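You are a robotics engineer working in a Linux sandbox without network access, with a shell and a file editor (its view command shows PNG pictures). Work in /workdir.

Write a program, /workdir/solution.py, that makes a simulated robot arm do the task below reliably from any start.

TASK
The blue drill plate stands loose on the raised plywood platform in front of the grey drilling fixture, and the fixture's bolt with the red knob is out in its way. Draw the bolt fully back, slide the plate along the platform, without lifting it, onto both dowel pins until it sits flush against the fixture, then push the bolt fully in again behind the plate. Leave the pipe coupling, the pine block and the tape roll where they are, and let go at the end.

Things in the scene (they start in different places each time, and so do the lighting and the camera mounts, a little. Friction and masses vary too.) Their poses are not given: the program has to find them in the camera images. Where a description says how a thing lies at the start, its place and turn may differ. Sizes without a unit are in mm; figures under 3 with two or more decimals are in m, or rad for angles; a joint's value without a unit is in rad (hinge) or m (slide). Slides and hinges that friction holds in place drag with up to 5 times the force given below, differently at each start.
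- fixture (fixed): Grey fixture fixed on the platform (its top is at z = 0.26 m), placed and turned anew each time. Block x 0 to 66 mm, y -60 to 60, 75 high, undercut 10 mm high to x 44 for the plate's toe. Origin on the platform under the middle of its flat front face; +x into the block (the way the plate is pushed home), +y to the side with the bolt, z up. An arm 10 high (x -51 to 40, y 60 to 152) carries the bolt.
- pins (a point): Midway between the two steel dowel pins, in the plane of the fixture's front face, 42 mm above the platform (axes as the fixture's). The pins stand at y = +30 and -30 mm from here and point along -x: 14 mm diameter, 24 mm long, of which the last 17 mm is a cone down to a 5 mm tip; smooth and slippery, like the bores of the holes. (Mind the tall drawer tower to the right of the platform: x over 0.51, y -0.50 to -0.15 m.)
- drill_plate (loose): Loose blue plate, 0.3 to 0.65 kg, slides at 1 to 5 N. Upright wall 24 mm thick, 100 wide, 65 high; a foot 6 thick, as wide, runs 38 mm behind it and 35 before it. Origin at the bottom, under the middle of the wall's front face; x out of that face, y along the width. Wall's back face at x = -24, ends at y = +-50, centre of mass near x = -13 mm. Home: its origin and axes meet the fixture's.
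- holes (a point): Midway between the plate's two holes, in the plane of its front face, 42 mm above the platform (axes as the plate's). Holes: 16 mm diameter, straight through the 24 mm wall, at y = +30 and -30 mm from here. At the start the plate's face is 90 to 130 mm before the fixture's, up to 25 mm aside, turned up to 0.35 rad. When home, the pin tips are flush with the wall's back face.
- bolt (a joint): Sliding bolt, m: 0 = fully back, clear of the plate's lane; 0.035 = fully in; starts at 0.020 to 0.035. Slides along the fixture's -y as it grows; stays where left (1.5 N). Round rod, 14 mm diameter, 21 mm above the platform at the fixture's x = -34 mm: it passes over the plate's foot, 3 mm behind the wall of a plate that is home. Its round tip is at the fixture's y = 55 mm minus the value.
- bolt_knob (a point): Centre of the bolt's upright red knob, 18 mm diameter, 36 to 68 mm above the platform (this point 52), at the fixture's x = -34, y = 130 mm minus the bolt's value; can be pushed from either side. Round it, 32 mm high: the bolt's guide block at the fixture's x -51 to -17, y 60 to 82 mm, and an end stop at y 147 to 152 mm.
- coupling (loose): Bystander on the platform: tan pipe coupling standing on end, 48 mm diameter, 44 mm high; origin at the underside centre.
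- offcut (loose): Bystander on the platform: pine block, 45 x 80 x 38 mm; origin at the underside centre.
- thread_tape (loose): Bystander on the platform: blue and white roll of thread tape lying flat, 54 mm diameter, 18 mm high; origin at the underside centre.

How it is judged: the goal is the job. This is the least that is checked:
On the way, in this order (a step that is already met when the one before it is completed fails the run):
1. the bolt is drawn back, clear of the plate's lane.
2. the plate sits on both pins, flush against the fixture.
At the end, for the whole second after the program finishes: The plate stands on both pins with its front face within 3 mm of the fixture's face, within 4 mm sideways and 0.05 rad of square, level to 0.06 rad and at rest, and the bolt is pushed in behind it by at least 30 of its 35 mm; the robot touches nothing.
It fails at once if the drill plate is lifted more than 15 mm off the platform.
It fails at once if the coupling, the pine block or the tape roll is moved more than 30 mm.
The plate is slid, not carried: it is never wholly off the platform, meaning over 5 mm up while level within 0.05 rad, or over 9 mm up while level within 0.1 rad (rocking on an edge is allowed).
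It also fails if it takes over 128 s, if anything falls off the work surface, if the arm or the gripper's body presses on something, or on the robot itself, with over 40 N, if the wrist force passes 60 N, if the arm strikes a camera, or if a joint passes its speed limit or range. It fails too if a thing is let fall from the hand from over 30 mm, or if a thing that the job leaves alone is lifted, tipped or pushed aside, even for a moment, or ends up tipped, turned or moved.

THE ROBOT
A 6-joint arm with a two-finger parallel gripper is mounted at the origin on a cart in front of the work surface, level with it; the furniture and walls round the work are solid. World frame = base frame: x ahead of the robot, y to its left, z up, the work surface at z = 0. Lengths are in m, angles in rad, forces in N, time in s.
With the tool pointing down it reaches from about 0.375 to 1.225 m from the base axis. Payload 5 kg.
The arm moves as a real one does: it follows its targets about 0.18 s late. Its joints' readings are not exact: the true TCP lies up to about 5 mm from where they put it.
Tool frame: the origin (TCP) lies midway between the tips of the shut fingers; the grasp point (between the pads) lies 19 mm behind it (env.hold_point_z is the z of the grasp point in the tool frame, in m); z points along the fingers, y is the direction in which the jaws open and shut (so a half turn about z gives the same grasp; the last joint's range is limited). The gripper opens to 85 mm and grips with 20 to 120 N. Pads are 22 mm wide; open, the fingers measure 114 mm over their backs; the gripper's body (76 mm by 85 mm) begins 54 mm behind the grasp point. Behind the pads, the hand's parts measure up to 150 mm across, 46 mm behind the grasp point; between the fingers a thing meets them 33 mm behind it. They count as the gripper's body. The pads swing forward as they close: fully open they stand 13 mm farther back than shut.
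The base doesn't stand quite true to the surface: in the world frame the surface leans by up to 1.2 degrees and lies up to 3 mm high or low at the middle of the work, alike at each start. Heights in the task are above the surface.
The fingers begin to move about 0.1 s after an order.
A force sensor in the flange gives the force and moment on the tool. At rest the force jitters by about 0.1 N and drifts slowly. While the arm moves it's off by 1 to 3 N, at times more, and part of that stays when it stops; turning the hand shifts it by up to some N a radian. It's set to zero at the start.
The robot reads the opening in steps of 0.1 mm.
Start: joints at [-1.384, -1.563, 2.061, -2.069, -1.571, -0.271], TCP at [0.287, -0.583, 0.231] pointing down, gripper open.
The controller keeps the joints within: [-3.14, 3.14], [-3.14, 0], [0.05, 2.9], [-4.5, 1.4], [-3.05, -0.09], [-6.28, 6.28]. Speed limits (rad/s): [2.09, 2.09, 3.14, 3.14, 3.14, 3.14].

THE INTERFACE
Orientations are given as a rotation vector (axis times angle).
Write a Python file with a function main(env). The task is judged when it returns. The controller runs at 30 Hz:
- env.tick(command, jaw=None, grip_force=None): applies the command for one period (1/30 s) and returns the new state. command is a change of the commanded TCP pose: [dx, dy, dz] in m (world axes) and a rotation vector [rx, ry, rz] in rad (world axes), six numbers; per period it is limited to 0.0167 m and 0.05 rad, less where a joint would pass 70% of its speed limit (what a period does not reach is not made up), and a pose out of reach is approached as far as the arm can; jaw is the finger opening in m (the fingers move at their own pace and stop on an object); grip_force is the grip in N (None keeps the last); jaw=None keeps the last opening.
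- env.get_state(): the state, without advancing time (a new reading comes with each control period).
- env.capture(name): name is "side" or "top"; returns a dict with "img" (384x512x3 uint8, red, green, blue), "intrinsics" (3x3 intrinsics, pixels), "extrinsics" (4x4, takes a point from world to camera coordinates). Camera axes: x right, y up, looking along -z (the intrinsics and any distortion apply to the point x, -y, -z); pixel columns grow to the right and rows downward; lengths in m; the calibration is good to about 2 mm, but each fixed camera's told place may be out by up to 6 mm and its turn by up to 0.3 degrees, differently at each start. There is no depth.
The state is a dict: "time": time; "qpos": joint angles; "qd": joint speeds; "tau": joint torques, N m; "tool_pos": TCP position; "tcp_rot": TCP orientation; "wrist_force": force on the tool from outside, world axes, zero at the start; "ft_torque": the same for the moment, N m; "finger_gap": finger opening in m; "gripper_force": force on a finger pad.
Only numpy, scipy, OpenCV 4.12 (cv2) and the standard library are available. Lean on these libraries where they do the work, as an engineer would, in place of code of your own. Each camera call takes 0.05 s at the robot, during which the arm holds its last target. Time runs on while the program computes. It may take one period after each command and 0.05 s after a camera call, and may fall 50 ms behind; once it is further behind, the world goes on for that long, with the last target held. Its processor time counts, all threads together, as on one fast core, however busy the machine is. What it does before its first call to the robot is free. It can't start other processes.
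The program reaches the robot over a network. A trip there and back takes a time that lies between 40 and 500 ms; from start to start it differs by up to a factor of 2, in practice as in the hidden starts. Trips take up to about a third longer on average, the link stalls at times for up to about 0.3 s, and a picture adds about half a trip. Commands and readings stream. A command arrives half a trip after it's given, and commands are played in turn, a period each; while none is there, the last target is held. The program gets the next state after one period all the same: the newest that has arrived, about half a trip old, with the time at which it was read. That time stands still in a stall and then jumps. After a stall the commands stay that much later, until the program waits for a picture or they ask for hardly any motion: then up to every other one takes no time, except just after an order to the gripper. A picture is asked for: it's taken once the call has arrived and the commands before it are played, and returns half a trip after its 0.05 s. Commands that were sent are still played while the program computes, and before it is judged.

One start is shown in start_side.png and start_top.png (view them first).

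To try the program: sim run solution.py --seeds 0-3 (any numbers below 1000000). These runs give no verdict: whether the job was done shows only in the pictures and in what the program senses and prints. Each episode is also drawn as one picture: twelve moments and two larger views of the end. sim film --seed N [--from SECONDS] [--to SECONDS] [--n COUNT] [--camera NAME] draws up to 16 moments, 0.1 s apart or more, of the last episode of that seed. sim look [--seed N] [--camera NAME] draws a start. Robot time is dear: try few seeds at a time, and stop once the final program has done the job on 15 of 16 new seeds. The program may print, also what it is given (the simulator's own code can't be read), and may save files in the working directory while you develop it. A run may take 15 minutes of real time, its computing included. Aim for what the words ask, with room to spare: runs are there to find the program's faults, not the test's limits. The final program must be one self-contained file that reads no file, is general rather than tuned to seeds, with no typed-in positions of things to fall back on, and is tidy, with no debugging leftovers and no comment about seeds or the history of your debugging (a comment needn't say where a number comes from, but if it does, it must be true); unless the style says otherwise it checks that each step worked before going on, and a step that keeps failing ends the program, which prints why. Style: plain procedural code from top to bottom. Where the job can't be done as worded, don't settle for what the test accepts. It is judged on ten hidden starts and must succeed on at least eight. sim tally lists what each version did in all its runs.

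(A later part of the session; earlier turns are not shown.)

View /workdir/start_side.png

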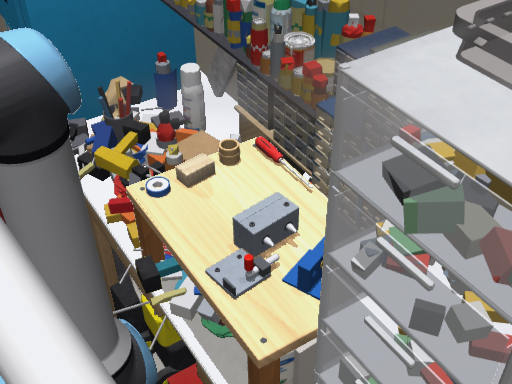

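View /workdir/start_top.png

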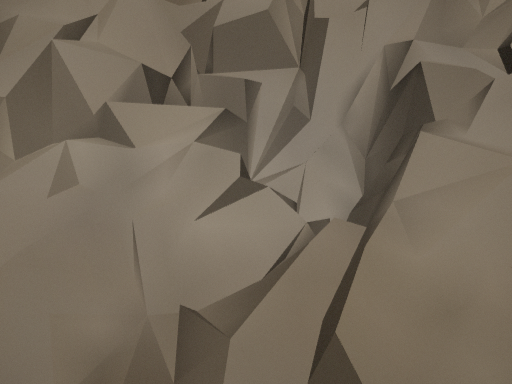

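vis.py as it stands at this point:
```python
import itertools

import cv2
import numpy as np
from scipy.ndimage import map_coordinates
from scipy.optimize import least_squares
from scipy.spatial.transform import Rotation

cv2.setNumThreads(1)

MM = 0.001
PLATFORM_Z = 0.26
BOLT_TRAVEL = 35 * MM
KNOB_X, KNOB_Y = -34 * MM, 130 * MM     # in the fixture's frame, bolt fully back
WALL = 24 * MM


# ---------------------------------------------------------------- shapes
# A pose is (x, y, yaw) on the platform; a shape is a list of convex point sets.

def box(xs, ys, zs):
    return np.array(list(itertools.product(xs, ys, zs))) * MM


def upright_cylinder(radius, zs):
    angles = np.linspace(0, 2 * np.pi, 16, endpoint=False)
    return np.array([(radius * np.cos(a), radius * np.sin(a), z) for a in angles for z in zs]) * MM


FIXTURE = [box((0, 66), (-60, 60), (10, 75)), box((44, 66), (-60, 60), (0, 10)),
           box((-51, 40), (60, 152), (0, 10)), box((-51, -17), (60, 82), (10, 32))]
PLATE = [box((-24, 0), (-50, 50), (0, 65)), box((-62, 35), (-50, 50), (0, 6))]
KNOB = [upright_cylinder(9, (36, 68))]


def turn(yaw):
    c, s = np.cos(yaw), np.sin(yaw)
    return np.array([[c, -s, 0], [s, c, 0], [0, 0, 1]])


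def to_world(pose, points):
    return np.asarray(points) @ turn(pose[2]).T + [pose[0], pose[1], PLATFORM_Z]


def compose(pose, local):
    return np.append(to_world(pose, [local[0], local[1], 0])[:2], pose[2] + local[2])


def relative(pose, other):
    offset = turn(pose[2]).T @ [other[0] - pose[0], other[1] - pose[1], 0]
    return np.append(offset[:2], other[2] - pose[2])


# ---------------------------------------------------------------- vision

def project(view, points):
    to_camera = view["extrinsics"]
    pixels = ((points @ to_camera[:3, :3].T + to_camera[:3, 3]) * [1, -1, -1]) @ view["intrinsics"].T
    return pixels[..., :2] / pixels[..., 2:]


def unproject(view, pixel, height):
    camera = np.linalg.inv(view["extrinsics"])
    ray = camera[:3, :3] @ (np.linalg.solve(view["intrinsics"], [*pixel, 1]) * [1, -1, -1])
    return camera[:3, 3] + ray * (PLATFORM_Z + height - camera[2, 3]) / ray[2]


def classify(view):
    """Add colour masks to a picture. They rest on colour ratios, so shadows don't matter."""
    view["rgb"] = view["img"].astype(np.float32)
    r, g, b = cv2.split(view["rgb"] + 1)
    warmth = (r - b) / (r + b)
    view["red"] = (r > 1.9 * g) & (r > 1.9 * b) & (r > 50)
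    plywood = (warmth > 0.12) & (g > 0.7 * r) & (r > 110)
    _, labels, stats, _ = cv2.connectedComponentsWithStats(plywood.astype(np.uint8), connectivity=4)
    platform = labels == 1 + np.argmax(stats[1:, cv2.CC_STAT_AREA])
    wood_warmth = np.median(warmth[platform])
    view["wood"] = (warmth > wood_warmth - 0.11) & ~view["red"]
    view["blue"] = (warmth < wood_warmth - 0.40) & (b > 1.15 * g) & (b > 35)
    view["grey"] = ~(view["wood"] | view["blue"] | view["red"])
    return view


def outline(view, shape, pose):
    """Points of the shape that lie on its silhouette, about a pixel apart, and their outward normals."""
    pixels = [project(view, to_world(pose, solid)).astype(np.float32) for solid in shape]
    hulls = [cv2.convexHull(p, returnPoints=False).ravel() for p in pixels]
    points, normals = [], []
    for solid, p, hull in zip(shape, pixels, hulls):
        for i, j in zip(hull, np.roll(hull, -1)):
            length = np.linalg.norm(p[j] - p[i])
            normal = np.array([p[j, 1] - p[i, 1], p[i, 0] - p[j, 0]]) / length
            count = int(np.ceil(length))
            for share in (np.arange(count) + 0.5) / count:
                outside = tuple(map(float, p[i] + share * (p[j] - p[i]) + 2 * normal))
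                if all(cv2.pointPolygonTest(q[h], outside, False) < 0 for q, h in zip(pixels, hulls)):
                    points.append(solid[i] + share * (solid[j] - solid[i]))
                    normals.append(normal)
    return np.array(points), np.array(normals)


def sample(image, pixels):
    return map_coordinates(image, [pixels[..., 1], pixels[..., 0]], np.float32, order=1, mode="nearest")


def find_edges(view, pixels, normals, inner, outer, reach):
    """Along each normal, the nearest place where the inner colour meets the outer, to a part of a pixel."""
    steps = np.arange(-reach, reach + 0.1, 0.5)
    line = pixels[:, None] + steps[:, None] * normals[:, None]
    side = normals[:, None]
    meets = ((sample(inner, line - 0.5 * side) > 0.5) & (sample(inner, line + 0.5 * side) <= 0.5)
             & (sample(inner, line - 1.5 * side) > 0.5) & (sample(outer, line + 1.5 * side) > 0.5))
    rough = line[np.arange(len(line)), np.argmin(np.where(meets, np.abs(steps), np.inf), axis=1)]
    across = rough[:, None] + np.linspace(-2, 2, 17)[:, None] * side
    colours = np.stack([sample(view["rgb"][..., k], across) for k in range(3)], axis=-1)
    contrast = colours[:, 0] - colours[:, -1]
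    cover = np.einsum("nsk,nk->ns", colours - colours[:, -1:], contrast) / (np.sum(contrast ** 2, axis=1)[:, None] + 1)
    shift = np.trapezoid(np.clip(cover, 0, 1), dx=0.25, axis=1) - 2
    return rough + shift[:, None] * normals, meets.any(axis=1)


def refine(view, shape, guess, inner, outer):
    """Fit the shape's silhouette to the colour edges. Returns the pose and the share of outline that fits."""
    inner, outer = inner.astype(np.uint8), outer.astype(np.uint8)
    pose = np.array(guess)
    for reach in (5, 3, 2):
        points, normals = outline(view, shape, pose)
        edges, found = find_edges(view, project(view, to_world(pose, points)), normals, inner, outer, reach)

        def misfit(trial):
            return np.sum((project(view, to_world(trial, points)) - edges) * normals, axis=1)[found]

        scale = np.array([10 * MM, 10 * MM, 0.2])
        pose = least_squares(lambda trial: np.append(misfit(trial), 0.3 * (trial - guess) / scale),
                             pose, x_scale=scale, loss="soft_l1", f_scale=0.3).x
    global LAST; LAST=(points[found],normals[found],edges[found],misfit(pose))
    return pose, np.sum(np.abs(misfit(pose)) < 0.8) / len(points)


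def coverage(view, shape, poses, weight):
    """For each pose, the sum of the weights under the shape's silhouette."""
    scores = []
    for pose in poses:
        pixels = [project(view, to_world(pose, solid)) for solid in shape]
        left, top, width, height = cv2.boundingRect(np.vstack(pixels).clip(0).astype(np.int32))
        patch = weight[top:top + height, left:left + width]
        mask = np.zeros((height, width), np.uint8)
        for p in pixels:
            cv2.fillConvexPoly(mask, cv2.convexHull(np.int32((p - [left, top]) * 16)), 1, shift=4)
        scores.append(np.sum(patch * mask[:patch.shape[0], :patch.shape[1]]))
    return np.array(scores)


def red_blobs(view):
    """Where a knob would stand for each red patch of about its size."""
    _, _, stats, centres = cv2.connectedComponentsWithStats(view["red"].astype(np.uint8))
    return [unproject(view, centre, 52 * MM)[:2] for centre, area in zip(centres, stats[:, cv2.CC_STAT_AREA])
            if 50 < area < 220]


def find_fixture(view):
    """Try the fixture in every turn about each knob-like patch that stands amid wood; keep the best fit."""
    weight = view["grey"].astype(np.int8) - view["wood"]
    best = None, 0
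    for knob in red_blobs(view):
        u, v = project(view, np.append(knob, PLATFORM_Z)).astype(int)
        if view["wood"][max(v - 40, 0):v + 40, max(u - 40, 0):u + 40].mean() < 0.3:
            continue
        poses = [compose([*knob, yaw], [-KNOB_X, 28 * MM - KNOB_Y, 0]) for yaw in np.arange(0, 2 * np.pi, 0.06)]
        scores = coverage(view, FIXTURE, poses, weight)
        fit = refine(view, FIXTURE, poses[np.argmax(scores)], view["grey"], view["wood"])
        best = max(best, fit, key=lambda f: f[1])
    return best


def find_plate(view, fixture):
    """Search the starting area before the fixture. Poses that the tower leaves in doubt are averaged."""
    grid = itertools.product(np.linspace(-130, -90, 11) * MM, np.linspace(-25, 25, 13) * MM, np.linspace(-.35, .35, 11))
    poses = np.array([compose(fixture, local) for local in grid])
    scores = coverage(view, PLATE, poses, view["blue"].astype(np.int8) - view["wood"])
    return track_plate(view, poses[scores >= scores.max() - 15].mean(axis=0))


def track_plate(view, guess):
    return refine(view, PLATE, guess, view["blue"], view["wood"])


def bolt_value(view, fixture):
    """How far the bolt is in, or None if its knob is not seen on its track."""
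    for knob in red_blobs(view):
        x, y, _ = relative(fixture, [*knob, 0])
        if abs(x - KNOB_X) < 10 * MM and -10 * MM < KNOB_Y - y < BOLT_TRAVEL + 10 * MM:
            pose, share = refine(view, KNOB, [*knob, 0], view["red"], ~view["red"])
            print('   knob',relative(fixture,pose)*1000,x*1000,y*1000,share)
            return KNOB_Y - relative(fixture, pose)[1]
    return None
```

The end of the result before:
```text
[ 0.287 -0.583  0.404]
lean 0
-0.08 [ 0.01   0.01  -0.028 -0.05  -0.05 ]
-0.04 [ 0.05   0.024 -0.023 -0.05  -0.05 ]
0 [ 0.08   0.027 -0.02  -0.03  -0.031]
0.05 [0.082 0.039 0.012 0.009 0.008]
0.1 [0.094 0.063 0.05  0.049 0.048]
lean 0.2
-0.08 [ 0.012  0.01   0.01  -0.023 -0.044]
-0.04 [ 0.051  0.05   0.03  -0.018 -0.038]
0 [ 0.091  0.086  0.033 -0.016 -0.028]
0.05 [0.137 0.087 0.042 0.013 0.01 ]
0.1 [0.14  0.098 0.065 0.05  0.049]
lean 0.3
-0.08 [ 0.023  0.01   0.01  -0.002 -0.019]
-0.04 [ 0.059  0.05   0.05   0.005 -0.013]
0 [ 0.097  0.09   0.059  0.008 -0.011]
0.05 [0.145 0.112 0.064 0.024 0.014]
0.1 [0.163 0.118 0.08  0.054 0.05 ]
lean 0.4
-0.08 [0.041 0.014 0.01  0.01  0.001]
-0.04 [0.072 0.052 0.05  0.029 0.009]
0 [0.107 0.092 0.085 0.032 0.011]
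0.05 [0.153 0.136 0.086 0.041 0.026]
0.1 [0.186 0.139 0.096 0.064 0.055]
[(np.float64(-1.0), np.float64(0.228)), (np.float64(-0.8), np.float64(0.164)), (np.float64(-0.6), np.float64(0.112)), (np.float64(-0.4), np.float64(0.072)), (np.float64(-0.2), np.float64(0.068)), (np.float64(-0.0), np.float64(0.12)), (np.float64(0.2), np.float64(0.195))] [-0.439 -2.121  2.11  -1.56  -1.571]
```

```bash
cd /workdir; python3 - <<'E'
s=open('vis.py').read()
s=s.replace("            print('   knob',relative(fixture,pose)*1000,x*1000,y*1000,share)\n","")
s=s.replace("    global LAST; LAST=(points[found],normals[found],edges[found],misfit(pose))\n","")
s+='''

# ---------------------------------------------------------------- motion
# `arm` holds the robot link, the commanded pose and the newest state.

RATE = 30
STILL = np.zeros(6)


class StepFailed(Exception):
    pass


def hand_rotation(jaw_yaw, lean=0.0, lean_axis_yaw=0.0):
    """Fingers down, jaws opening along jaw_yaw; then leant about a level axis."""
    down = Rotation.from_euler("xz", [np.pi, jaw_yaw + np.pi / 2])
    return Rotation.from_rotvec(-lean * turn(lean_axis_yaw)[:, 0]) * down


def send(arm, position, rotation):
    step = np.append(position - arm.position, (rotation * arm.rotation.inv()).as_rotvec())
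    arm.state = arm.env.tick(step)
    arm.position, arm.rotation = np.array(position), rotation


def settle(arm):
    """Hold the target until the readings show that the arm has come to rest."""
    for tick in range(4 * RATE):
        arm.state = arm.env.tick(STILL)
        near = np.linalg.norm(arm.state["tool_pos"] - arm.position) < 2 * MM
        if tick > 8 and near and np.abs(arm.state["qd"]).max() < 0.01:
            return
    raise StepFailed("the arm did not reach its target")


def follow(arm, path, seconds, force_limit=30):
    """Play path(share) -> (position, rotation) with a smooth start and stop. Back off if it runs into something."""
    rest = arm.state["wrist_force"]
    ticks = max(int(np.ceil(seconds * RATE)), 8)
    for t in np.arange(1, ticks + 1) / ticks:
        send(arm, *path(t * t * (3 - 2 * t)))
        if np.linalg.norm(arm.state["wrist_force"] - rest) > force_limit:
            raise StepFailed("the hand ran into something")


def move(arm, position, rotation=None, speed=0.15):
    start, start_rotation = arm.position, arm.rotation
    swing = np.zeros(3) if rotation is None else (rotation * start_rotation.inv()).as_rotvec()
    seconds = max(np.linalg.norm(position - start) / speed, np.linalg.norm(swing) / (5 * speed))
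    follow(arm, lambda s: (start + s * (position - start), Rotation.from_rotvec(s * swing) * start_rotation), seconds + 0.2)


def set_jaws(arm, opening, grip=20):
    """Order an opening, wait for the fingers to stop, and return their gap."""
    arm.state = arm.env.tick(STILL, jaw=opening, grip_force=grip)
    ordered = arm.state["time"]
    gap, changed = arm.state["finger_gap"], ordered + 0.8
    while arm.state["time"] < changed + 0.3 and abs(arm.state["finger_gap"] - opening) > 1 * MM:
        arm.state = arm.env.tick(STILL)
        if abs(arm.state["finger_gap"] - gap) > 0.25 * MM:
            gap, changed = arm.state["finger_gap"], arm.state["time"]
    return arm.state["finger_gap"]


def press(arm, direction, distance, force, rest, lead=2.0 * MM):
    """Creep on until something resists with the given force; return whether it did.

    The target never runs more than `lead` ahead of the newest reading, so a late
    or stalled link can't drive the hand hard into the stop."""
    start = arm.position
    gone = 0
    for _ in range(20 * RATE):
        reached = (arm.state["tool_pos"] - start) @ direction
        if (rest - arm.state["wrist_force"]) @ direction > force:
            move(arm, start + (reached - 0.0 * MM) * direction)
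            settle(arm)
            return True
        if reached > distance:
            break
        gone = np.clip(reached + lead, gone, gone + 8 * MM / RATE)
        send(arm, start + gone * direction, arm.rotation)
    return False


def look(arm):
    return classify(arm.env.capture("side"))


# ---------------------------------------------------------------- the job

UP = np.array([0, 0, 1.0])
HOVER = 110 * MM

def swing_round(arm, bearing):
    radius, height = 0.41, PLATFORM_Z + 0.16
    start = np.arctan2(arm.position[1], arm.position[0])
    move(arm, np.append(arm.position[:2], height), speed=0.25)
    move(arm, turn(start) @ [radius, 0, height], speed=0.25)
    rotation = arm.rotation
    follow(arm, lambda s: (turn(start + s * (bearing - start)) @ [radius, 0, height],
                           Rotation.from_rotvec(s * (bearing - start) * UP) * rotation), abs(bearing - start) / 0.5)


def main(env):
    state = env.get_state()
    arm = SimpleNamespace(env=env, state=state, position=np.array(state["tool_pos"]), rotation=Rotation.from_rotvec(state["tcp_rot"]))
    view = look(arm)
    F, q = find_fixture(view)
    P, q2 = find_plate(view, F)
    b = bolt_value(view, F)
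    print(F, relative(F, P), b)
    ex, ey = turn(F[2]).T[:2]
    arm.state = env.tick(STILL, jaw=0.06)
    swing_round(arm, 0.1)
    across = hand_rotation(F[2] - np.pi / 2)
    move(arm, to_world(F, [KNOB_X, KNOB_Y - b + 5 * MM, HOVER]), across)
    move(arm, to_world(F, [KNOB_X, KNOB_Y - b + 5 * MM, 44 * MM]), speed=0.05)
    settle(arm); look(arm)
    rest = arm.state["wrist_force"]
    print('gap', set_jaws(arm, 0), arm.state['time'])
    print(press(arm, ey, 45 * MM, 14, rest), arm.state['time'])
    print('knob y', relative(F, arm.state['tool_pos']))
    set_jaws(arm, 0.04)
    move(arm, arm.position + 66 * MM * UP)
    arm.state = env.tick(STILL, jaw=0.085)
    move(arm, to_world(P, [-17 * MM, 0, HOVER]), hand_rotation(P[2], 0.4, P[2]))
    print('bolt', bolt_value(look(arm), F))
    move(arm, to_world(P, [-17 * MM, -5 * MM, 42 * MM]), speed=0.05)
    settle(arm)
    print('gap', set_jaws(arm, 0, 30), arm.state['time'])
    P = compose(P, [-5 * MM, 0, 0])
    def slide(P, goal):
        p0, r0 = arm.position, arm.rotation
        held = turn(P[2]).T @ (p0 - to_world(P, [0, 0, 0]))
        def path(s):
            pose = P + s * (goal - P)
            return to_world(pose, held), Rotation.from_rotvec((pose[2] - P[2]) * UP) * r0
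        follow(arm, path, 0.4 + max(np.linalg.norm((goal - P)[:2]) / 0.04, abs(goal[2] - P[2]) / 0.25))
        settle(arm)
    P, q = track_plate(look(arm), P); print(relative(F, P), q, relative(P, arm.position))
    for x in (-100, -55, -32):
        goal = compose(F, [x * MM, 0, 0])
        slide(P, goal)
        P, q = track_plate(look(arm), goal); print(x, relative(F, P), q, relative(P, arm.position), arm.state['wrist_force'], arm.state['time'])
    off = (relative(P, arm.position)[0] + 12 * MM) * ex
    set_jaws(arm, 0.036)
    move(arm, arm.position + 60 * MM * UP)
    move(arm, to_world(F, [-78 * MM, -4 * MM, 100 * MM]) + off, hand_rotation(F[2] - np.pi / 2, 0.3, F[2]))
    P, q = track_plate(look(arm), P); print(relative(F, P), q)
    move(arm, to_world(F, [-78 * MM, -4 * MM, 32 * MM]) + off, speed=0.05)
    settle(arm)
    rest = arm.state["wrist_force"]
    print(press(arm, ex, 50 * MM, 16, rest), arm.state['time'], relative(F, arm.state['tool_pos'] - off))
    move(arm, arm.position - 10 * MM * ex)
    move(arm, arm.position + 78 * MM * UP)
    arm.state = env.tick(STILL, jaw=0.05)
    move(arm, to_world(F, [KNOB_X, KNOB_Y - 5 * MM, HOVER]) + off, across)
    P, q = track_plate(look(arm), F); print(relative(F, P), q)
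    move(arm, to_world(F, [KNOB_X, KNOB_Y - 5 * MM, 44 * MM]) + off, speed=0.05)
    settle(arm)
    rest = arm.state["wrist_force"]
    print('gap', set_jaws(arm, 0), arm.state['time'])
    print(press(arm, -ey, 45 * MM, 14, rest), arm.state['time'])
    print('knob y', relative(F, arm.state['tool_pos']))
    set_jaws(arm, 0.035)
    move(arm, arm.position + 100 * MM * UP)
    view = look(arm)
    P, q = track_plate(view, F); print(relative(F, P), q, bolt_value(view, F))
'''
s=s.replace("import itertools\n","import itertools\nfrom types import SimpleNamespace\n")
open('v1.py','w').write(s)
E
cat > wrap.txt <<'E'


import pickle, time as _t
_main = main
class _Log:
    def __init__(s, env): s.env=env; s.log=[]; s.pics=[]; s.hold_point_z=env.hold_point_z; s.cmd=np.zeros(3)
    def get_state(s): return s.env.get_state()
    def tick(s, c, **k):
        st=s.env.tick(c, **k); s.cmd=s.cmd+c[:3]; s.log.append((st,s.cmd)); return st
    def capture(s, n):
        c=s.env.capture(n); s.pics.append(dict(c)); return c
def main(env):
    np.set_printoptions(precision=4,suppress=True,linewidth=170)
    e=_Log(env)
    try: _main(e)
    finally:
        name='data/r_%d.pkl'%(_t.time()*1000%1e8); pickle.dump((e.log,e.pics),open(name,'wb')); print(name)
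E
cat v1.py wrap.txt > dev.py; sim run dev.py --seeds 1
```

```text
seed 1: ran (73.25 s, 0.23 s of it while the program computed)
  peaks (forces smoothed over 0.04 s; joint_speed as a share of its limit): {'wrist_N': 46.55, 'joint_speed': 0.35}
  printed:
    [0.5974 0.1615 1.7541] [-0.1169 -0.0044 -0.0548] 0.02959317276219331
    gap 0.01727 11.2417
    True 19.9417
    knob y [-0.0344  0.1284 -1.4496]
    bolt None
    gap 0.023540000000000002 27.4833
    [-0.1312 -0.0061 -0.0792] 0.5991189427312775 [-0.0028 -0.0026 -1.373 ]
    -100 [-0.0995  0.0007  0.01  ] 0.8666666666666667 [-0.0033 -0.0033 -1.4621] [-7.0027 -0.5359  1.6392] 29.6667
    -55 [-0.0551 -0.0007 -0.0014] 0.8063063063063063 [-0.0032 -0.0027 -1.4508] [-8.2847 -2.2716  4.8516] 32.275
    -32 [-0.0319 -0.0002 -0.0033] 0.6192660550458715 [-0.0033 -0.0025 -1.4488] [-7.8724 -2.6694  6.1689] 34.3167
    [-0.0319 -0.0003 -0.006 ] 0.6192660550458715
    True 54.0 [-0.0372 -0.0042 -1.4619]
    [ 0.0015 -0.0005  0.0008] 0.45622119815668205
    gap 0.01727 59.7
    True 69.6833
    knob y [-0.0249  0.0929 -1.4501]
    [ 0.0015 -0.0006  0.0007] 0.45622119815668205 0.036217411085277276
    data/r_16706427.pkl
seed 1 drawn, picture: /workdir/pics/film_18_1.png
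1 run
```

View /workdir/pics/film_18_1.png

```bash
cd /workdir; python3 -c "import matplotlib; print(matplotlib.__version__)"; cat > pl.py <<'E'
import pickle,sys,numpy as np,cv2
log,pics=pickle.load(open(sys.argv[1],'rb'))
t=np.array([s['time'] for s,c in log]);F=np.array([s['wrist_force'] for s,c in log]);P=np.array([s['tool_pos'] for s,c in log]);C=np.array([c for s,c in log])+P[0]
np.set_printoptions(precision=1,suppress=True,linewidth=170)
for a in sys.argv[2:]:
    a,b,k=map(float,a.split(':'))
    for i in np.where((t>a)&(t<b))[0][::int(k)]: print('%.2f'%t[i],P[i]*1e3,(C[i]-P[i])*1e3,F[i],'%.1f'%(log[i][0]['finger_gap']*1e3),'%.0f'%log[i][0]['gripper_force'])
    print()
ims=[cv2.resize(c['img'][110:330,150:370],None,fx=2,fy=2,interpolation=cv2.INTER_CUBIC) for c in pics]
while len(ims)%4: ims.append(ims[0]*0)
cv2.imwrite('pics/m.png',np.vstack([np.hstack(ims[r:r+4]) for r in range(0,len(ims),4)])[:,:,::-1])
E
python3 pl.py data/r_16706427.pkl 9.5:13:5 18:21:2 26:35:8 51.5:54.5:2 67.5:70.5:2
```

View /workdir/pics/m.png

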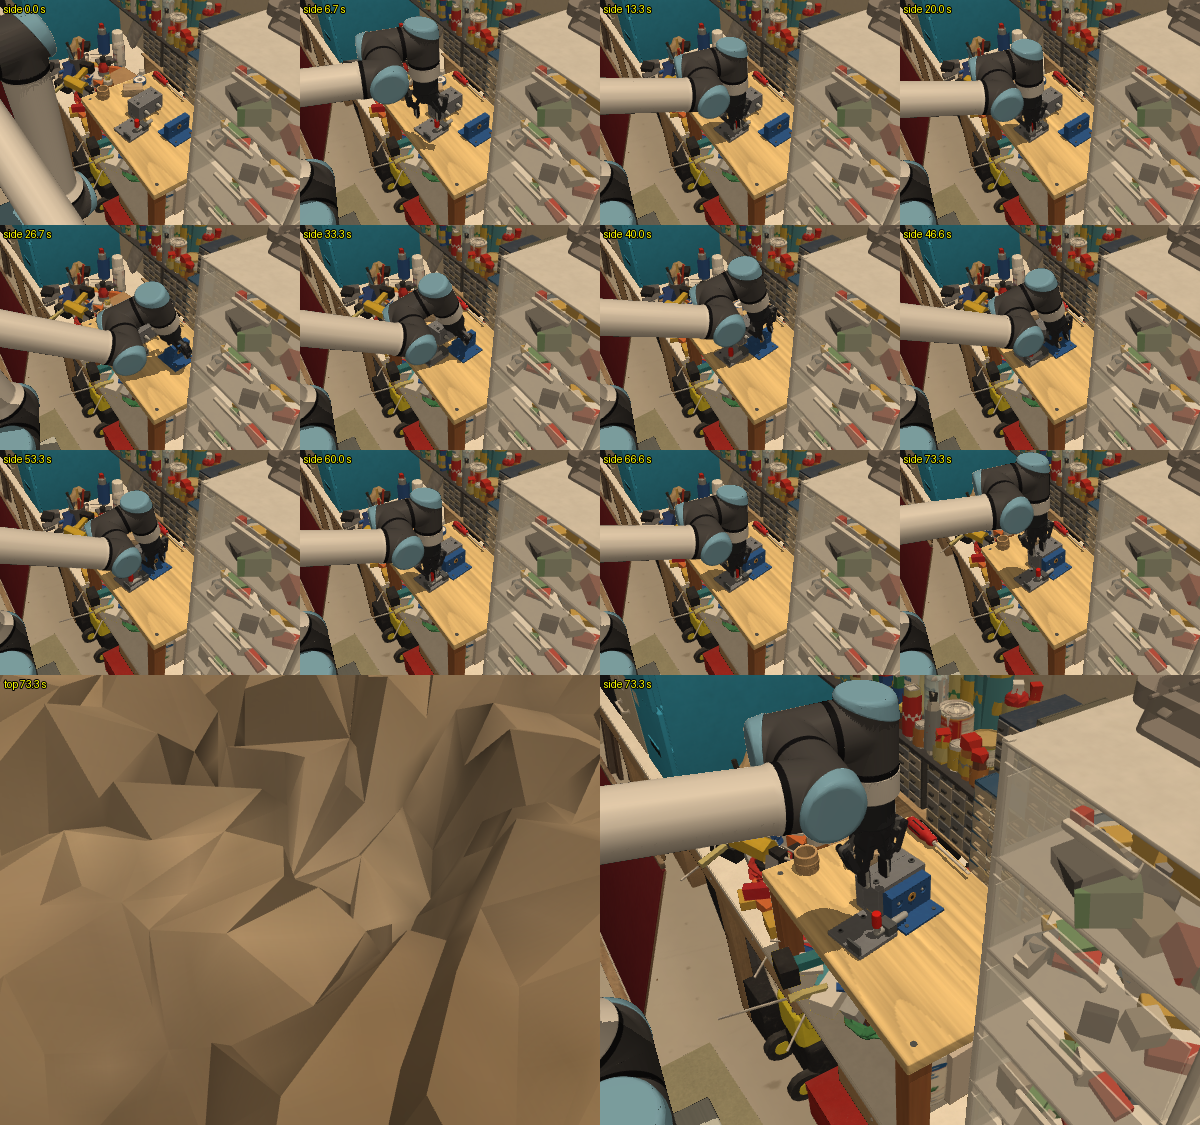

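```text
9.53 [500.  108.9 304.7] [ 0.   0.  -0.8] [-5.1  9.1  0.1] 60.0 0
10.29 [500.  108.9 304.1] [-0.   0.  -0.1] [-4.7  9.3  0.5] 60.0 0
10.46 [500.  108.9 304. ] [-0.  0. -0.] [-5.   9.4  0.5] 60.0 0
10.61 [500.  108.9 304. ] [ 0.  0. -0.] [-4.9  9.3  0.5] 59.5 0
10.78 [500.  108.9 304. ] [ 0.  0. -0.] [-4.8  9.1  0.3] 35.5 0
10.92 [500.3 108.8 304.4] [-0.3  0.1 -0.5] [-4.9  9.2  5. ] 17.3 26
11.14 [500.3 108.9 304.4] [-0.3  0.  -0.4] [-3.4  9.2  4. ] 17.3 26
11.31 [500.3 108.8 304.4] [-0.8  0.  -0.5] [-3.6  9.2  3.9] 17.3 26
11.38 [500.3 108.8 304.5] [-2.  -0.2 -0.5] [-3.2  9.2  4.1] 17.3 26
11.62 [500.3 108.8 304.5] [-2.  -0.2 -0.5] [-1.6  9.4  2.7] 17.3 26
11.80 [499.5 108.6 304.4] [-1.7 -0.1 -0.5] [-1.5  8.4  2.6] 17.3 26
11.94 [498.9 108.5 304.4] [-1.9 -0.2 -0.5] [-1.5  7.9  2.6] 17.3 26
12.12 [498.7 108.4 304.5] [-2.  -0.2 -0.5] [-1.3  8.   2.6] 17.3 26
12.28 [498.3 108.4 304.5] [-2.  -0.2 -0.5] [-1.3  7.9  2.5] 17.3 26
12.46 [497.5 108.2 304.4] [-1.7 -0.1 -0.5] [-1.6  7.6  2.8] 17.3 26
12.61 [497.1 108.2 304.5] [-1.9 -0.2 -0.5] [-1.4  8.   2.9] 17.3 26
12.78 [496.7 108.1 304.4] [-1.9 -0.1 -0.5] [-1.5  7.8  2.8] 17.3 26
12.96 [496.  107.9 304.4] [-1.8 -0.1 -0.5] [-1.2  7.7  2.9] 17.3 26

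18.01 [481.1 105.  304.5] [-1.9  0.  -0.5] [-0.6  4.6  1.8] 17.3 26
18.07 [480.9 105.  304.5] [-1.9  0.  -0.5] [-0.5  4.6  2.2] 17.3 26
18.16 [480.7 104.9 304.4] [-1.9  0.1 -0.5] [-0.6  4.   1.8] 17.3 26
18.23 [480.5 104.9 304.4] [-2.   0.  -0.5] [-0.7  4.   2. ] 17.3 26
18.28 [480.4 104.9 304.5] [-1.9  0.1 -0.5] [-0.5  4.1  2.3] 17.3 26
18.35 [480.2 104.8 304.4] [-1.9  0.1 -0.5] [-0.3  3.9  2. ] 17.3 26
18.42 [479.9 104.8 304.4] [-1.9  0.  -0.5] [-0.8  3.8  1.9] 17.3 26
18.48 [479.8 104.7 304.4] [-1.9  0.1 -0.5] [-0.7  3.8  1.9] 17.3 26
18.57 [479.5 104.7 304.4] [-2.   0.1 -0.5] [-0.6  3.9  1.7] 17.3 26
18.63 [479.3 104.6 304.4] [-2.   0.1 -0.5] [-0.4  3.9  1.8] 17.3 26
18.67 [479.2 104.6 304.4] [-1.9  0.1 -0.5] [-0.4  3.5  1.7] 17.3 26
18.73 [479.  104.6 304.5] [-1.9  0.1 -0.5] [-0.3  3.2  1.8] 17.3 26
18.84 [478.7 104.5 304.5] [-1.9  0.1 -0.5] [-0.5  3.7  1.7] 17.3 26
18.89 [478.5 104.5 304.4] [-2.   0.1 -0.4] [-0.4  3.3  1.7] 17.3 26
18.93 [478.4 104.5 304.4] [-1.9  0.1 -0.4] [-0.4  3.2  2. ] 17.3 26
19.00 [478.2 104.4 304.5] [-1.9  0.1 -0.5] [-0.3  3.3  1.6] 17.3 26
19.10 [477.9 104.4 304.5] [-2.   0.1 -0.5] [-0.3  3.4  1.6] 17.3 26
19.18 [477.7 104.3 304.5] [-1.9  0.1 -0.5] [-0.4  3.   1.8] 17.3 26
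19.24 [477.5 104.3 304.5] [-2.   0.1 -0.5] [ 6.4  4.5 -1.8] 17.3 26
19.29 [477.5 104.3 304.5] [-2.   0.1 -0.6] [10.   5.  -4.1] 17.3 25
19.36 [477.4 104.2 304.5] [-1.8  0.1 -0.5] [13.9  5.9 -6.2] 17.3 25
19.43 [477.3 104.3 304.5] [-1.3  0.2 -0.6] [18.5  6.7 -8.3] 17.3 25
19.51 [477.2 104.3 304.6] [-0.5  0.3 -0.6] [ 24.2   7.8 -11.4] 17.3 25
19.56 [477.2 104.2 304.6] [ 0.1  0.5 -0.6] [ 26.8   8.3 -13.1] 17.3 25
19.62 [477.2 104.2 304.6] [ 0.2  0.5 -0.7] [ 30.1   8.9 -14.8] 17.3 25
19.70 [477.1 104.2 304.6] [ 0.3  0.5 -0.6] [ 32.4   9.6 -15.7] 17.3 25
19.77 [477.1 104.2 304.6] [ 0.3  0.5 -0.6] [ 30.8   9.4 -15.4] 17.3 25
19.84 [477.2 104.3 304.6] [ 0.2  0.4 -0.6] [ 22.8   8.3 -10.7] 17.3 25
19.91 [477.4 104.3 304.5] [-0.   0.4 -0.5] [12.6  6.6 -5.1] 17.3 25
19.97 [477.5 104.3 304.5] [-0.2  0.4 -0.5] [ 4.8  5.7 -0.6] 17.3 26
20.03 [477.6 104.3 304.5] [-0.2  0.4 -0.5] [-0.5  4.3  2.2] 17.3 26
20.08 [477.6 104.4 304.5] [-0.3  0.4 -0.5] [-2.5  3.8  3.1] 17.3 26
20.12 [477.6 104.4 304.4] [-0.2  0.3 -0.5] [-3.5  3.6  3.6] 17.3 26
20.19 [477.6 104.4 304.4] [-0.3  0.3 -0.5] [-4.3  3.4  3.7] 17.3 26
20.22 [477.7 104.4 304.5] [-0.3  0.3 -0.5] [-4.4  3.5  4. ] 17.3 26
20.27 [477.7 104.4 304.5] [-0.3  0.3 -0.5] [-4.6  3.5  4.2] 17.3 26
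20.34 [477.7 104.4 304.4] [-0.3  0.4 -0.5] [-3.1  3.8  1. ] 17.8 10
20.45 [477.4 104.6 304. ] [-0.   0.1 -0.1] [-4.4  9.1 -0.2] 33.0 0
20.48 [477.4 104.7 304. ] [ 0.   0.1 -0. ] [-4.6  8.9 -0.1] 38.0 0
20.54 [477.4 104.6 304. ] [-0.   0.1  0.4] [-4.6  9.   0.1] 39.9 0
20.61 [477.4 104.7 304. ] [0.  0.1 4. ] [-4.7  8.9 -0.1] 40.0 0
20.74 [477.4 104.7 304. ] [-0.   0.  10.2] [-4.5  8.9  0.1] 40.0 0
20.82 [477.4 104.7 304. ] [ 0.   0.  18.6] [-4.5  9.   0.1] 40.0 0
20.89 [477.4 104.7 304. ] [ 0.  0. 28.] [-4.7  9.  -0. ] 40.0 0
20.96 [477.4 104.7 304.1] [-0.  -0.  37.9] [-4.6  8.9 -0.2] 40.0 0

26.02 [629.9  31.1 306.6] [ 0.4  0.  -4.6] [-8.8  2.4 -2.2] 85.0 0
26.28 [630.2  31.2 302.3] [ 0.1  0.  -0.4] [-9.   2.6 -2.2] 85.0 0
26.52 [630.2  31.2 302. ] [ 0.   0.  -0.1] [-9.2  2.7 -2.2] 85.0 0
26.80 [630.3  31.2 302. ] [-0.   0.  -0.1] [-9.2  2.4 -1.9] 77.2 0
27.09 [630.4  31.3 302.2] [-0.1 -0.1 -0.3] [-9.5  5.1  0.6] 34.3 1
27.36 [630.5  31.1 302.4] [-0.2  0.  -0.4] [-9.6  2.9  1.3] 23.5 31
28.12 [630.4  31.2 302.3] [-0.5  1.  -0.4] [-9.7  3.   1.3] 23.5 31
28.35 [630.4  31.2 302.4] [-3.1  7.7 -0.4] [-9.4  2.8  1. ] 23.5 31
28.65 [629.7  33.1 302.4] [-6.1 15.4 -0.4] [-8.3 -0.5  0.5] 23.5 31
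28.93 [626.8  40.5 302.4] [-6.6 16.7 -0.4] [-8.2  0.1  0.7] 23.5 31
29.19 [623.8  48.4 302.5] [-5.  12.5 -0.5] [-8.1 -0.2  0.7] 23.5 31
29.46 [620.7  56.6 302.6] [-1.9  4.3 -0.6] [-7.4 -0.5  1.6] 23.5 31
30.24 [619.1  60.7 302.6] [-0.3  0.3 -0.6] [-7.6 -0.7  1.4] 23.5 31
30.52 [619.1  60.7 302.6] [-1.1  4.6 -0.6] [-7.5 -1.1  1.4] 23.5 31
30.73 [619.1  60.9 302.6] [-2.6 13.6 -0.6] [-8.3 -1.3  1.9] 23.5 31
31.05 [618.3  65.6 302.6] [-3.7 20.2 -0.6] [-8.5 -1.3  2. ] 23.5 31
31.29 [617.   73.7 302.7] [-4.2 22.6 -0.7] [-8.2 -1.5  3.1] 23.5 31
31.58 [615.   85.6 302.8] [-3.4 17.7 -0.8] [-8.3 -1.8  3.3] 23.5 31
31.82 [613.5  95.1 302.9] [-2.1  9.7 -0.9] [-8.7 -1.7  4.6] 23.5 31
32.11 [612.2 102.6 302.9] [-0.8  2.2 -0.9] [-8.3 -1.9  4.4] 23.5 31
32.85 [611.9 104.5 303. ] [-0.7  0.9 -1. ] [-8.3 -2.   4.8] 23.5 31
33.10 [611.9 104.5 302.9] [-2.   7.2 -0.9] [-8.3 -1.8  4.8] 23.5 31
33.38 [611.5 106.5 303. ] [-3.5 14.  -1. ] [-8.4 -2.5  4.7] 23.5 31
33.66 [610.  113.4 303. ] [-3.4 13.4 -1. ] [-7.7 -1.7  5.4] 23.5 31
33.92 [608.6 120.1 303.1] [-2.1  7.3 -1.1] [-8.4 -2.6  6. ] 23.5 31
34.17 [607.5 125.6 303.1] [-0.9  1.8 -1.1] [-7.7 -2.4  5.6] 23.5 31

51.53 [607.5 129.2 292. ] [-0.3  1.9 -0. ] [-6.3  6.3  0.2] 36.0 0
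51.57 [607.5 129.3 292.1] [-0.3  1.9 -0.1] [-6.5  6.5  0.2] 36.0 0
51.63 [607.4 129.5 292. ] [-0.3  1.9 -0.1] [-6.4  6.6  0.1] 36.0 0
51.75 [607.3 129.9 292.1] [-0.3  1.7 -0.1] [-6.3  6.8  0.3] 36.0 0
51.81 [607.3 130.1 292. ] [-0.3  1.9 -0.1] [-6.2  7.   0.1] 36.0 0
51.82 [607.3 130.2 292. ] [-0.3  1.9 -0.1] [-6.2  6.6  0.1] 36.0 0
51.88 [607.3 130.5 292.1] [-0.4  1.8 -0.1] [-6.2  6.9  0.5] 36.0 0
52.01 [607.2 130.9 292. ] [-0.3  1.7 -0. ] [-6.4  6.5  0.3] 36.0 0
52.08 [607.1 131.1 292. ] [-0.3  1.9 -0.1] [-6.2  6.5 -0.1] 36.0 0
52.14 [607.1 131.3 292. ] [-0.4  1.9 -0.1] [-6.3  6.6  0.3] 36.0 0
52.21 [607.1 131.6 292.1] [-0.3  1.8 -0.1] [-6.3  6.6  0.1] 36.0 0
52.27 [607.  131.8 292. ] [-0.4  1.9 -0.1] [-6.2  6.6  0. ] 36.0 0
52.33 [607.  131.9 292.1] [-0.4  1.9 -0.1] [-6.3  6.5  0.2] 36.0 0
52.39 [607.  132.2 292. ] [-0.3  1.9 -0.1] [-6.1  6.6  0.2] 36.0 0
52.46 [606.9 132.5 292. ] [-0.3  1.9 -0.1] [-6.4  6.6  0.4] 36.0 0
52.55 [606.9 132.7 292.1] [-0.4  1.9 -0.1] [-6.   6.5  0.5] 36.0 0
52.60 [606.8 132.9 292.1] [-0.4  2.  -0.1] [-5.9  5.6  0.2] 36.0 1
52.60 [606.8 132.9 292.1] [-0.4  2.  -0.1] [-5.9  5.6  0.2] 36.0 1
52.62 [606.8 132.9 292.1] [-0.4  2.  -0.1] [-5.5  5.1  0.1] 36.0 0
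52.62 [606.8 132.9 292.1] [-0.4  2.  -0.1] [-5.5  5.1  0.1] 36.0 0
52.86 [606.8 133.5 292.2] [-0.4  1.7 -0.2] [-1.9 -1.6 -0.9] 36.0 0
52.94 [606.9 133.6 292.3] [-0.5  1.9 -0.3] [-0.8 -2.1 -1.5] 36.0 0
52.99 [606.9 133.7 292.3] [-0.6  1.9 -0.3] [-2.5 -0.4 -0.6] 36.0 0
53.02 [606.8 133.8 292.2] [-0.5  1.9 -0.2] [-2.   0.  -0.9] 36.0 0
53.08 [606.8 133.9 292.3] [-0.6  1.9 -0.3] [-1.4 -1.8 -1. ] 36.0 0
53.20 [606.8 134.1 292.3] [-0.6  1.9 -0.3] [-0.3 -3.4 -1.4] 36.0 0
53.26 [606.8 134.2 292.4] [-0.6  1.9 -0.4] [ 0.6 -4.2 -1.8] 36.0 0
53.31 [606.8 134.3 292.3] [-0.6  1.9 -0.4] [ 0.9 -6.3 -1.7] 36.0 0
53.38 [606.8 134.4 292.3] [-0.5  1.5 -0.4] [ 1.  -8.4 -1.8] 36.0 0
53.43 [606.8 134.5 292.4] [-0.4  0.8 -0.4] [ 1.1 -9.4 -2. ] 36.0 0
53.50 [606.8 134.6 292.3] [-0.3  0.1 -0.3] [  1.4 -10.4  -2.4] 36.0 0
53.61 [606.8 134.6 292.3] [-0.2 -0.3 -0.4] [  1.8 -12.6  -2.1] 36.0 0
53.68 [606.8 134.7 292.4] [-0.2 -0.3 -0.4] [  2.  -14.3  -2.4] 36.0 0
53.75 [606.7 134.7 292.3] [-0.2 -0.4 -0.4] [  2.1 -14.8  -2.3] 36.0 0
53.78 [606.8 134.7 292.4] [-0.2 -0.4 -0.4] [  2.  -13.9  -2.4] 36.0 0
53.87 [606.8 134.6 292.4] [-0.2 -0.2 -0.4] [ 1.4 -9.1 -2. ] 36.0 0
53.93 [606.8 134.4 292.4] [-0.3 -0.1 -0.4] [ 0.1 -4.  -1.8] 36.0 0
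54.00 [606.8 134.2 292.2] [-0.2  0.1 -0.2] [-1.1 -0.6 -1.6] 36.0 0
54.05 [606.7 134.1 292.2] [ 0.1 -1.  -0.2] [-6.3  0.2  0.5] 36.0 0
54.12 [606.7 134.  292.1] [ 0.6 -3.8 -0.1] [-6.5  0.8  0.6] 36.0 0
54.20 [606.6 133.9 292.1] [ 1.3 -6.9 -0.1] [-6.5  1.8  0.5] 36.0 0
54.27 [606.6 133.9 292.1] [ 1.7 -9.1 -0.1] [-6.4  1.9  0.7] 36.0 0
54.32 [606.7 133.9 292.1] [ 1.7 -9.4  0.3] [-6.3  1.9  0.9] 36.0 0
54.33 [606.6 133.9 292.1] [ 1.7 -9.4  3.8] [-6.2  2.   0.9] 36.0 0
54.40 [606.7 133.9 292.2] [ 1.7 -9.4 10. ] [-6.4  2.7  1. ] 36.0 0

67.52 [505.3 119.  304.1] [ 1.9  0.  -0.1] [-9.4 15.8  4.2] 17.3 26
67.54 [505.4 119.1 304.1] [ 2.   0.  -0.1] [-9.7 15.8  4.5] 17.3 26
67.61 [505.7 119.1 304.1] [ 1.9 -0.  -0.1] [-10.1  15.9   4.2] 17.3 26
67.67 [505.9 119.2 304.1] [ 1.9 -0.  -0.1] [-9.9 16.   4.3] 17.3 26
67.74 [506.2 119.2 304.1] [ 1.9 -0.  -0.1] [-9.9 15.9  4.2] 17.3 26
67.85 [506.7 119.3 304.1] [ 1.7 -0.1 -0.1] [-9.3 16.3  4.4] 17.3 26
67.92 [506.9 119.4 304.1] [ 2.  -0.  -0.1] [-9.5 16.3  4.8] 17.3 26
67.97 [507.1 119.4 304.1] [ 1.9 -0.  -0.1] [-9.8 16.2  4.5] 17.3 26
68.04 [507.3 119.4 304.1] [ 1.9 -0.  -0.2] [-9.5 16.3  4.1] 17.3 26
68.12 [507.6 119.5 304.1] [ 1.9 -0.1 -0.1] [-9.6 16.2  4.5] 17.3 26
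68.18 [507.8 119.5 304.1] [ 1.9 -0.  -0.1] [-9.4 16.8  4.7] 17.3 26
68.25 [508.  119.6 304. ] [ 2.  -0.  -0.1] [-9.4 16.7  4.5] 17.3 26
68.32 [508.2 119.6 304.1] [ 1.9 -0.  -0.1] [-9.6 16.7  4.1] 17.3 26
68.38 [508.5 119.7 304.1] [ 1.9 -0.1 -0.1] [-9.7 17.   4.3] 17.3 26
68.45 [508.7 119.7 304.1] [ 1.9 -0.1 -0.1] [-9.5 16.8  4.4] 17.3 26
68.50 [508.9 119.8 304.1] [ 1.9 -0.1 -0.1] [-9.5 16.9  4.6] 17.3 26
68.57 [509.2 119.8 304.1] [ 1.9 -0.1 -0.1] [-9.7 16.9  4.6] 17.3 26
68.64 [509.5 119.9 304.1] [ 1.9 -0.  -0.1] [-9.6 16.8  4.6] 17.3 26
68.71 [509.7 119.9 304.1] [ 1.9 -0.1 -0.1] [-9.8 16.5  4.6] 17.3 26
68.78 [509.9 120.  304.1] [ 1.9 -0.1 -0.1] [-10.1  16.7   4.7] 17.3 26
68.85 [510.2 120.  304.1] [ 1.9 -0.  -0.1] [-10.1  16.5   4.6] 17.3 26
68.90 [510.4 120.1 304.1] [ 1.9 -0.1 -0.1] [-10.2  16.7   4.4] 17.3 26
68.97 [510.6 120.1 304.1] [ 2.  -0.  -0.1] [-15.5  15.9   7.9] 17.3 27
69.04 [510.6 120.1 304. ] [ 2. -0. -0.] [-19.8  15.1  10.1] 17.3 27
69.11 [510.7 120.1 304. ] [ 1.6 -0.1 -0. ] [-23.8  14.2  12.1] 17.3 27
69.17 [510.8 120.1 304. ] [ 0.9 -0.2  0. ] [-28.   13.6  14.6] 17.3 28
69.24 [510.9 120.2 304. ] [ 0.1 -0.4 -0. ] [-33.   12.4  17.3] 17.3 28
69.28 [510.9 120.1 304. ] [-0.2 -0.4  0. ] [-36.2  11.6  19.2] 17.3 29
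69.35 [511.  120.2 303.9] [-0.2 -0.5  0.1] [-41.4  10.5  22.2] 17.3 29
69.44 [511.1 120.2 303.9] [-0.4 -0.5  0. ] [-45.9   9.7  24.6] 17.3 30
69.51 [511.  120.2 303.9] [-0.3 -0.5  0.1] [-43.9  10.   23.5] 17.3 29
69.55 [511.  120.1 303.9] [-0.3 -0.4  0. ] [-39.4  10.7  21. ] 17.3 29
69.62 [510.8 120.1 304. ] [-0.1 -0.4  0. ] [-29.7  11.9  15.3] 17.3 28
69.72 [510.7 120.1 304.1] [ 0.1 -0.4 -0.1] [-17.3  14.1   8.3] 17.3 27
69.78 [510.6 120.1 304.1] [ 0.1 -0.4 -0.1] [-13.7  15.2   6.5] 17.3 26
69.79 [510.6 120.1 304. ] [ 0.1 -0.4 -0.1] [-13.4  15.1   6.2] 17.3 26
69.86 [510.6 120.  304.1] [ 0.1 -0.3 -0.1] [-11.7  15.1   5.4] 17.3 26
69.96 [510.5 120.1 304.1] [ 0.2 -0.4 -0.1] [-11.   15.6   5.1] 17.3 26
70.03 [510.5 120.  304.1] [ 0.2 -0.3 -0.1] [-11.   15.6   4.9] 17.3 26
70.07 [510.5 120.  304.1] [ 0.2 -0.4 -0.1] [-10.8  15.6   4.9] 17.3 26
70.13 [510.7 119.8 304.1] [ 0.1 -0.1 -0.1] [-4.8  8.7  0.4] 24.3 0
70.25 [510.7 119.7 304. ] [ 0.  -0.  -0.1] [-5.1  8.9  0.3] 35.0 0
70.32 [510.7 119.7 304. ] [0.  0.  1.5] [-5.3  9.   0.3] 35.0 0
70.38 [510.7 119.7 304. ] [ 0.  -0.   5.9] [-5.1  8.8  0.6] 35.0 0
70.44 [510.7 119.7 304. ] [ 0.   0.  12.6] [-5.1  8.7  0.1] 35.0 0

Traceback (most recent call last):
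  File "<string>", line 1, in <module>
    import matplotlib; print(matplotlib.__version__)
    ^^^^^^^^^^^^^^^^^
ModuleNotFoundError: No module named 'matplotlib'
```

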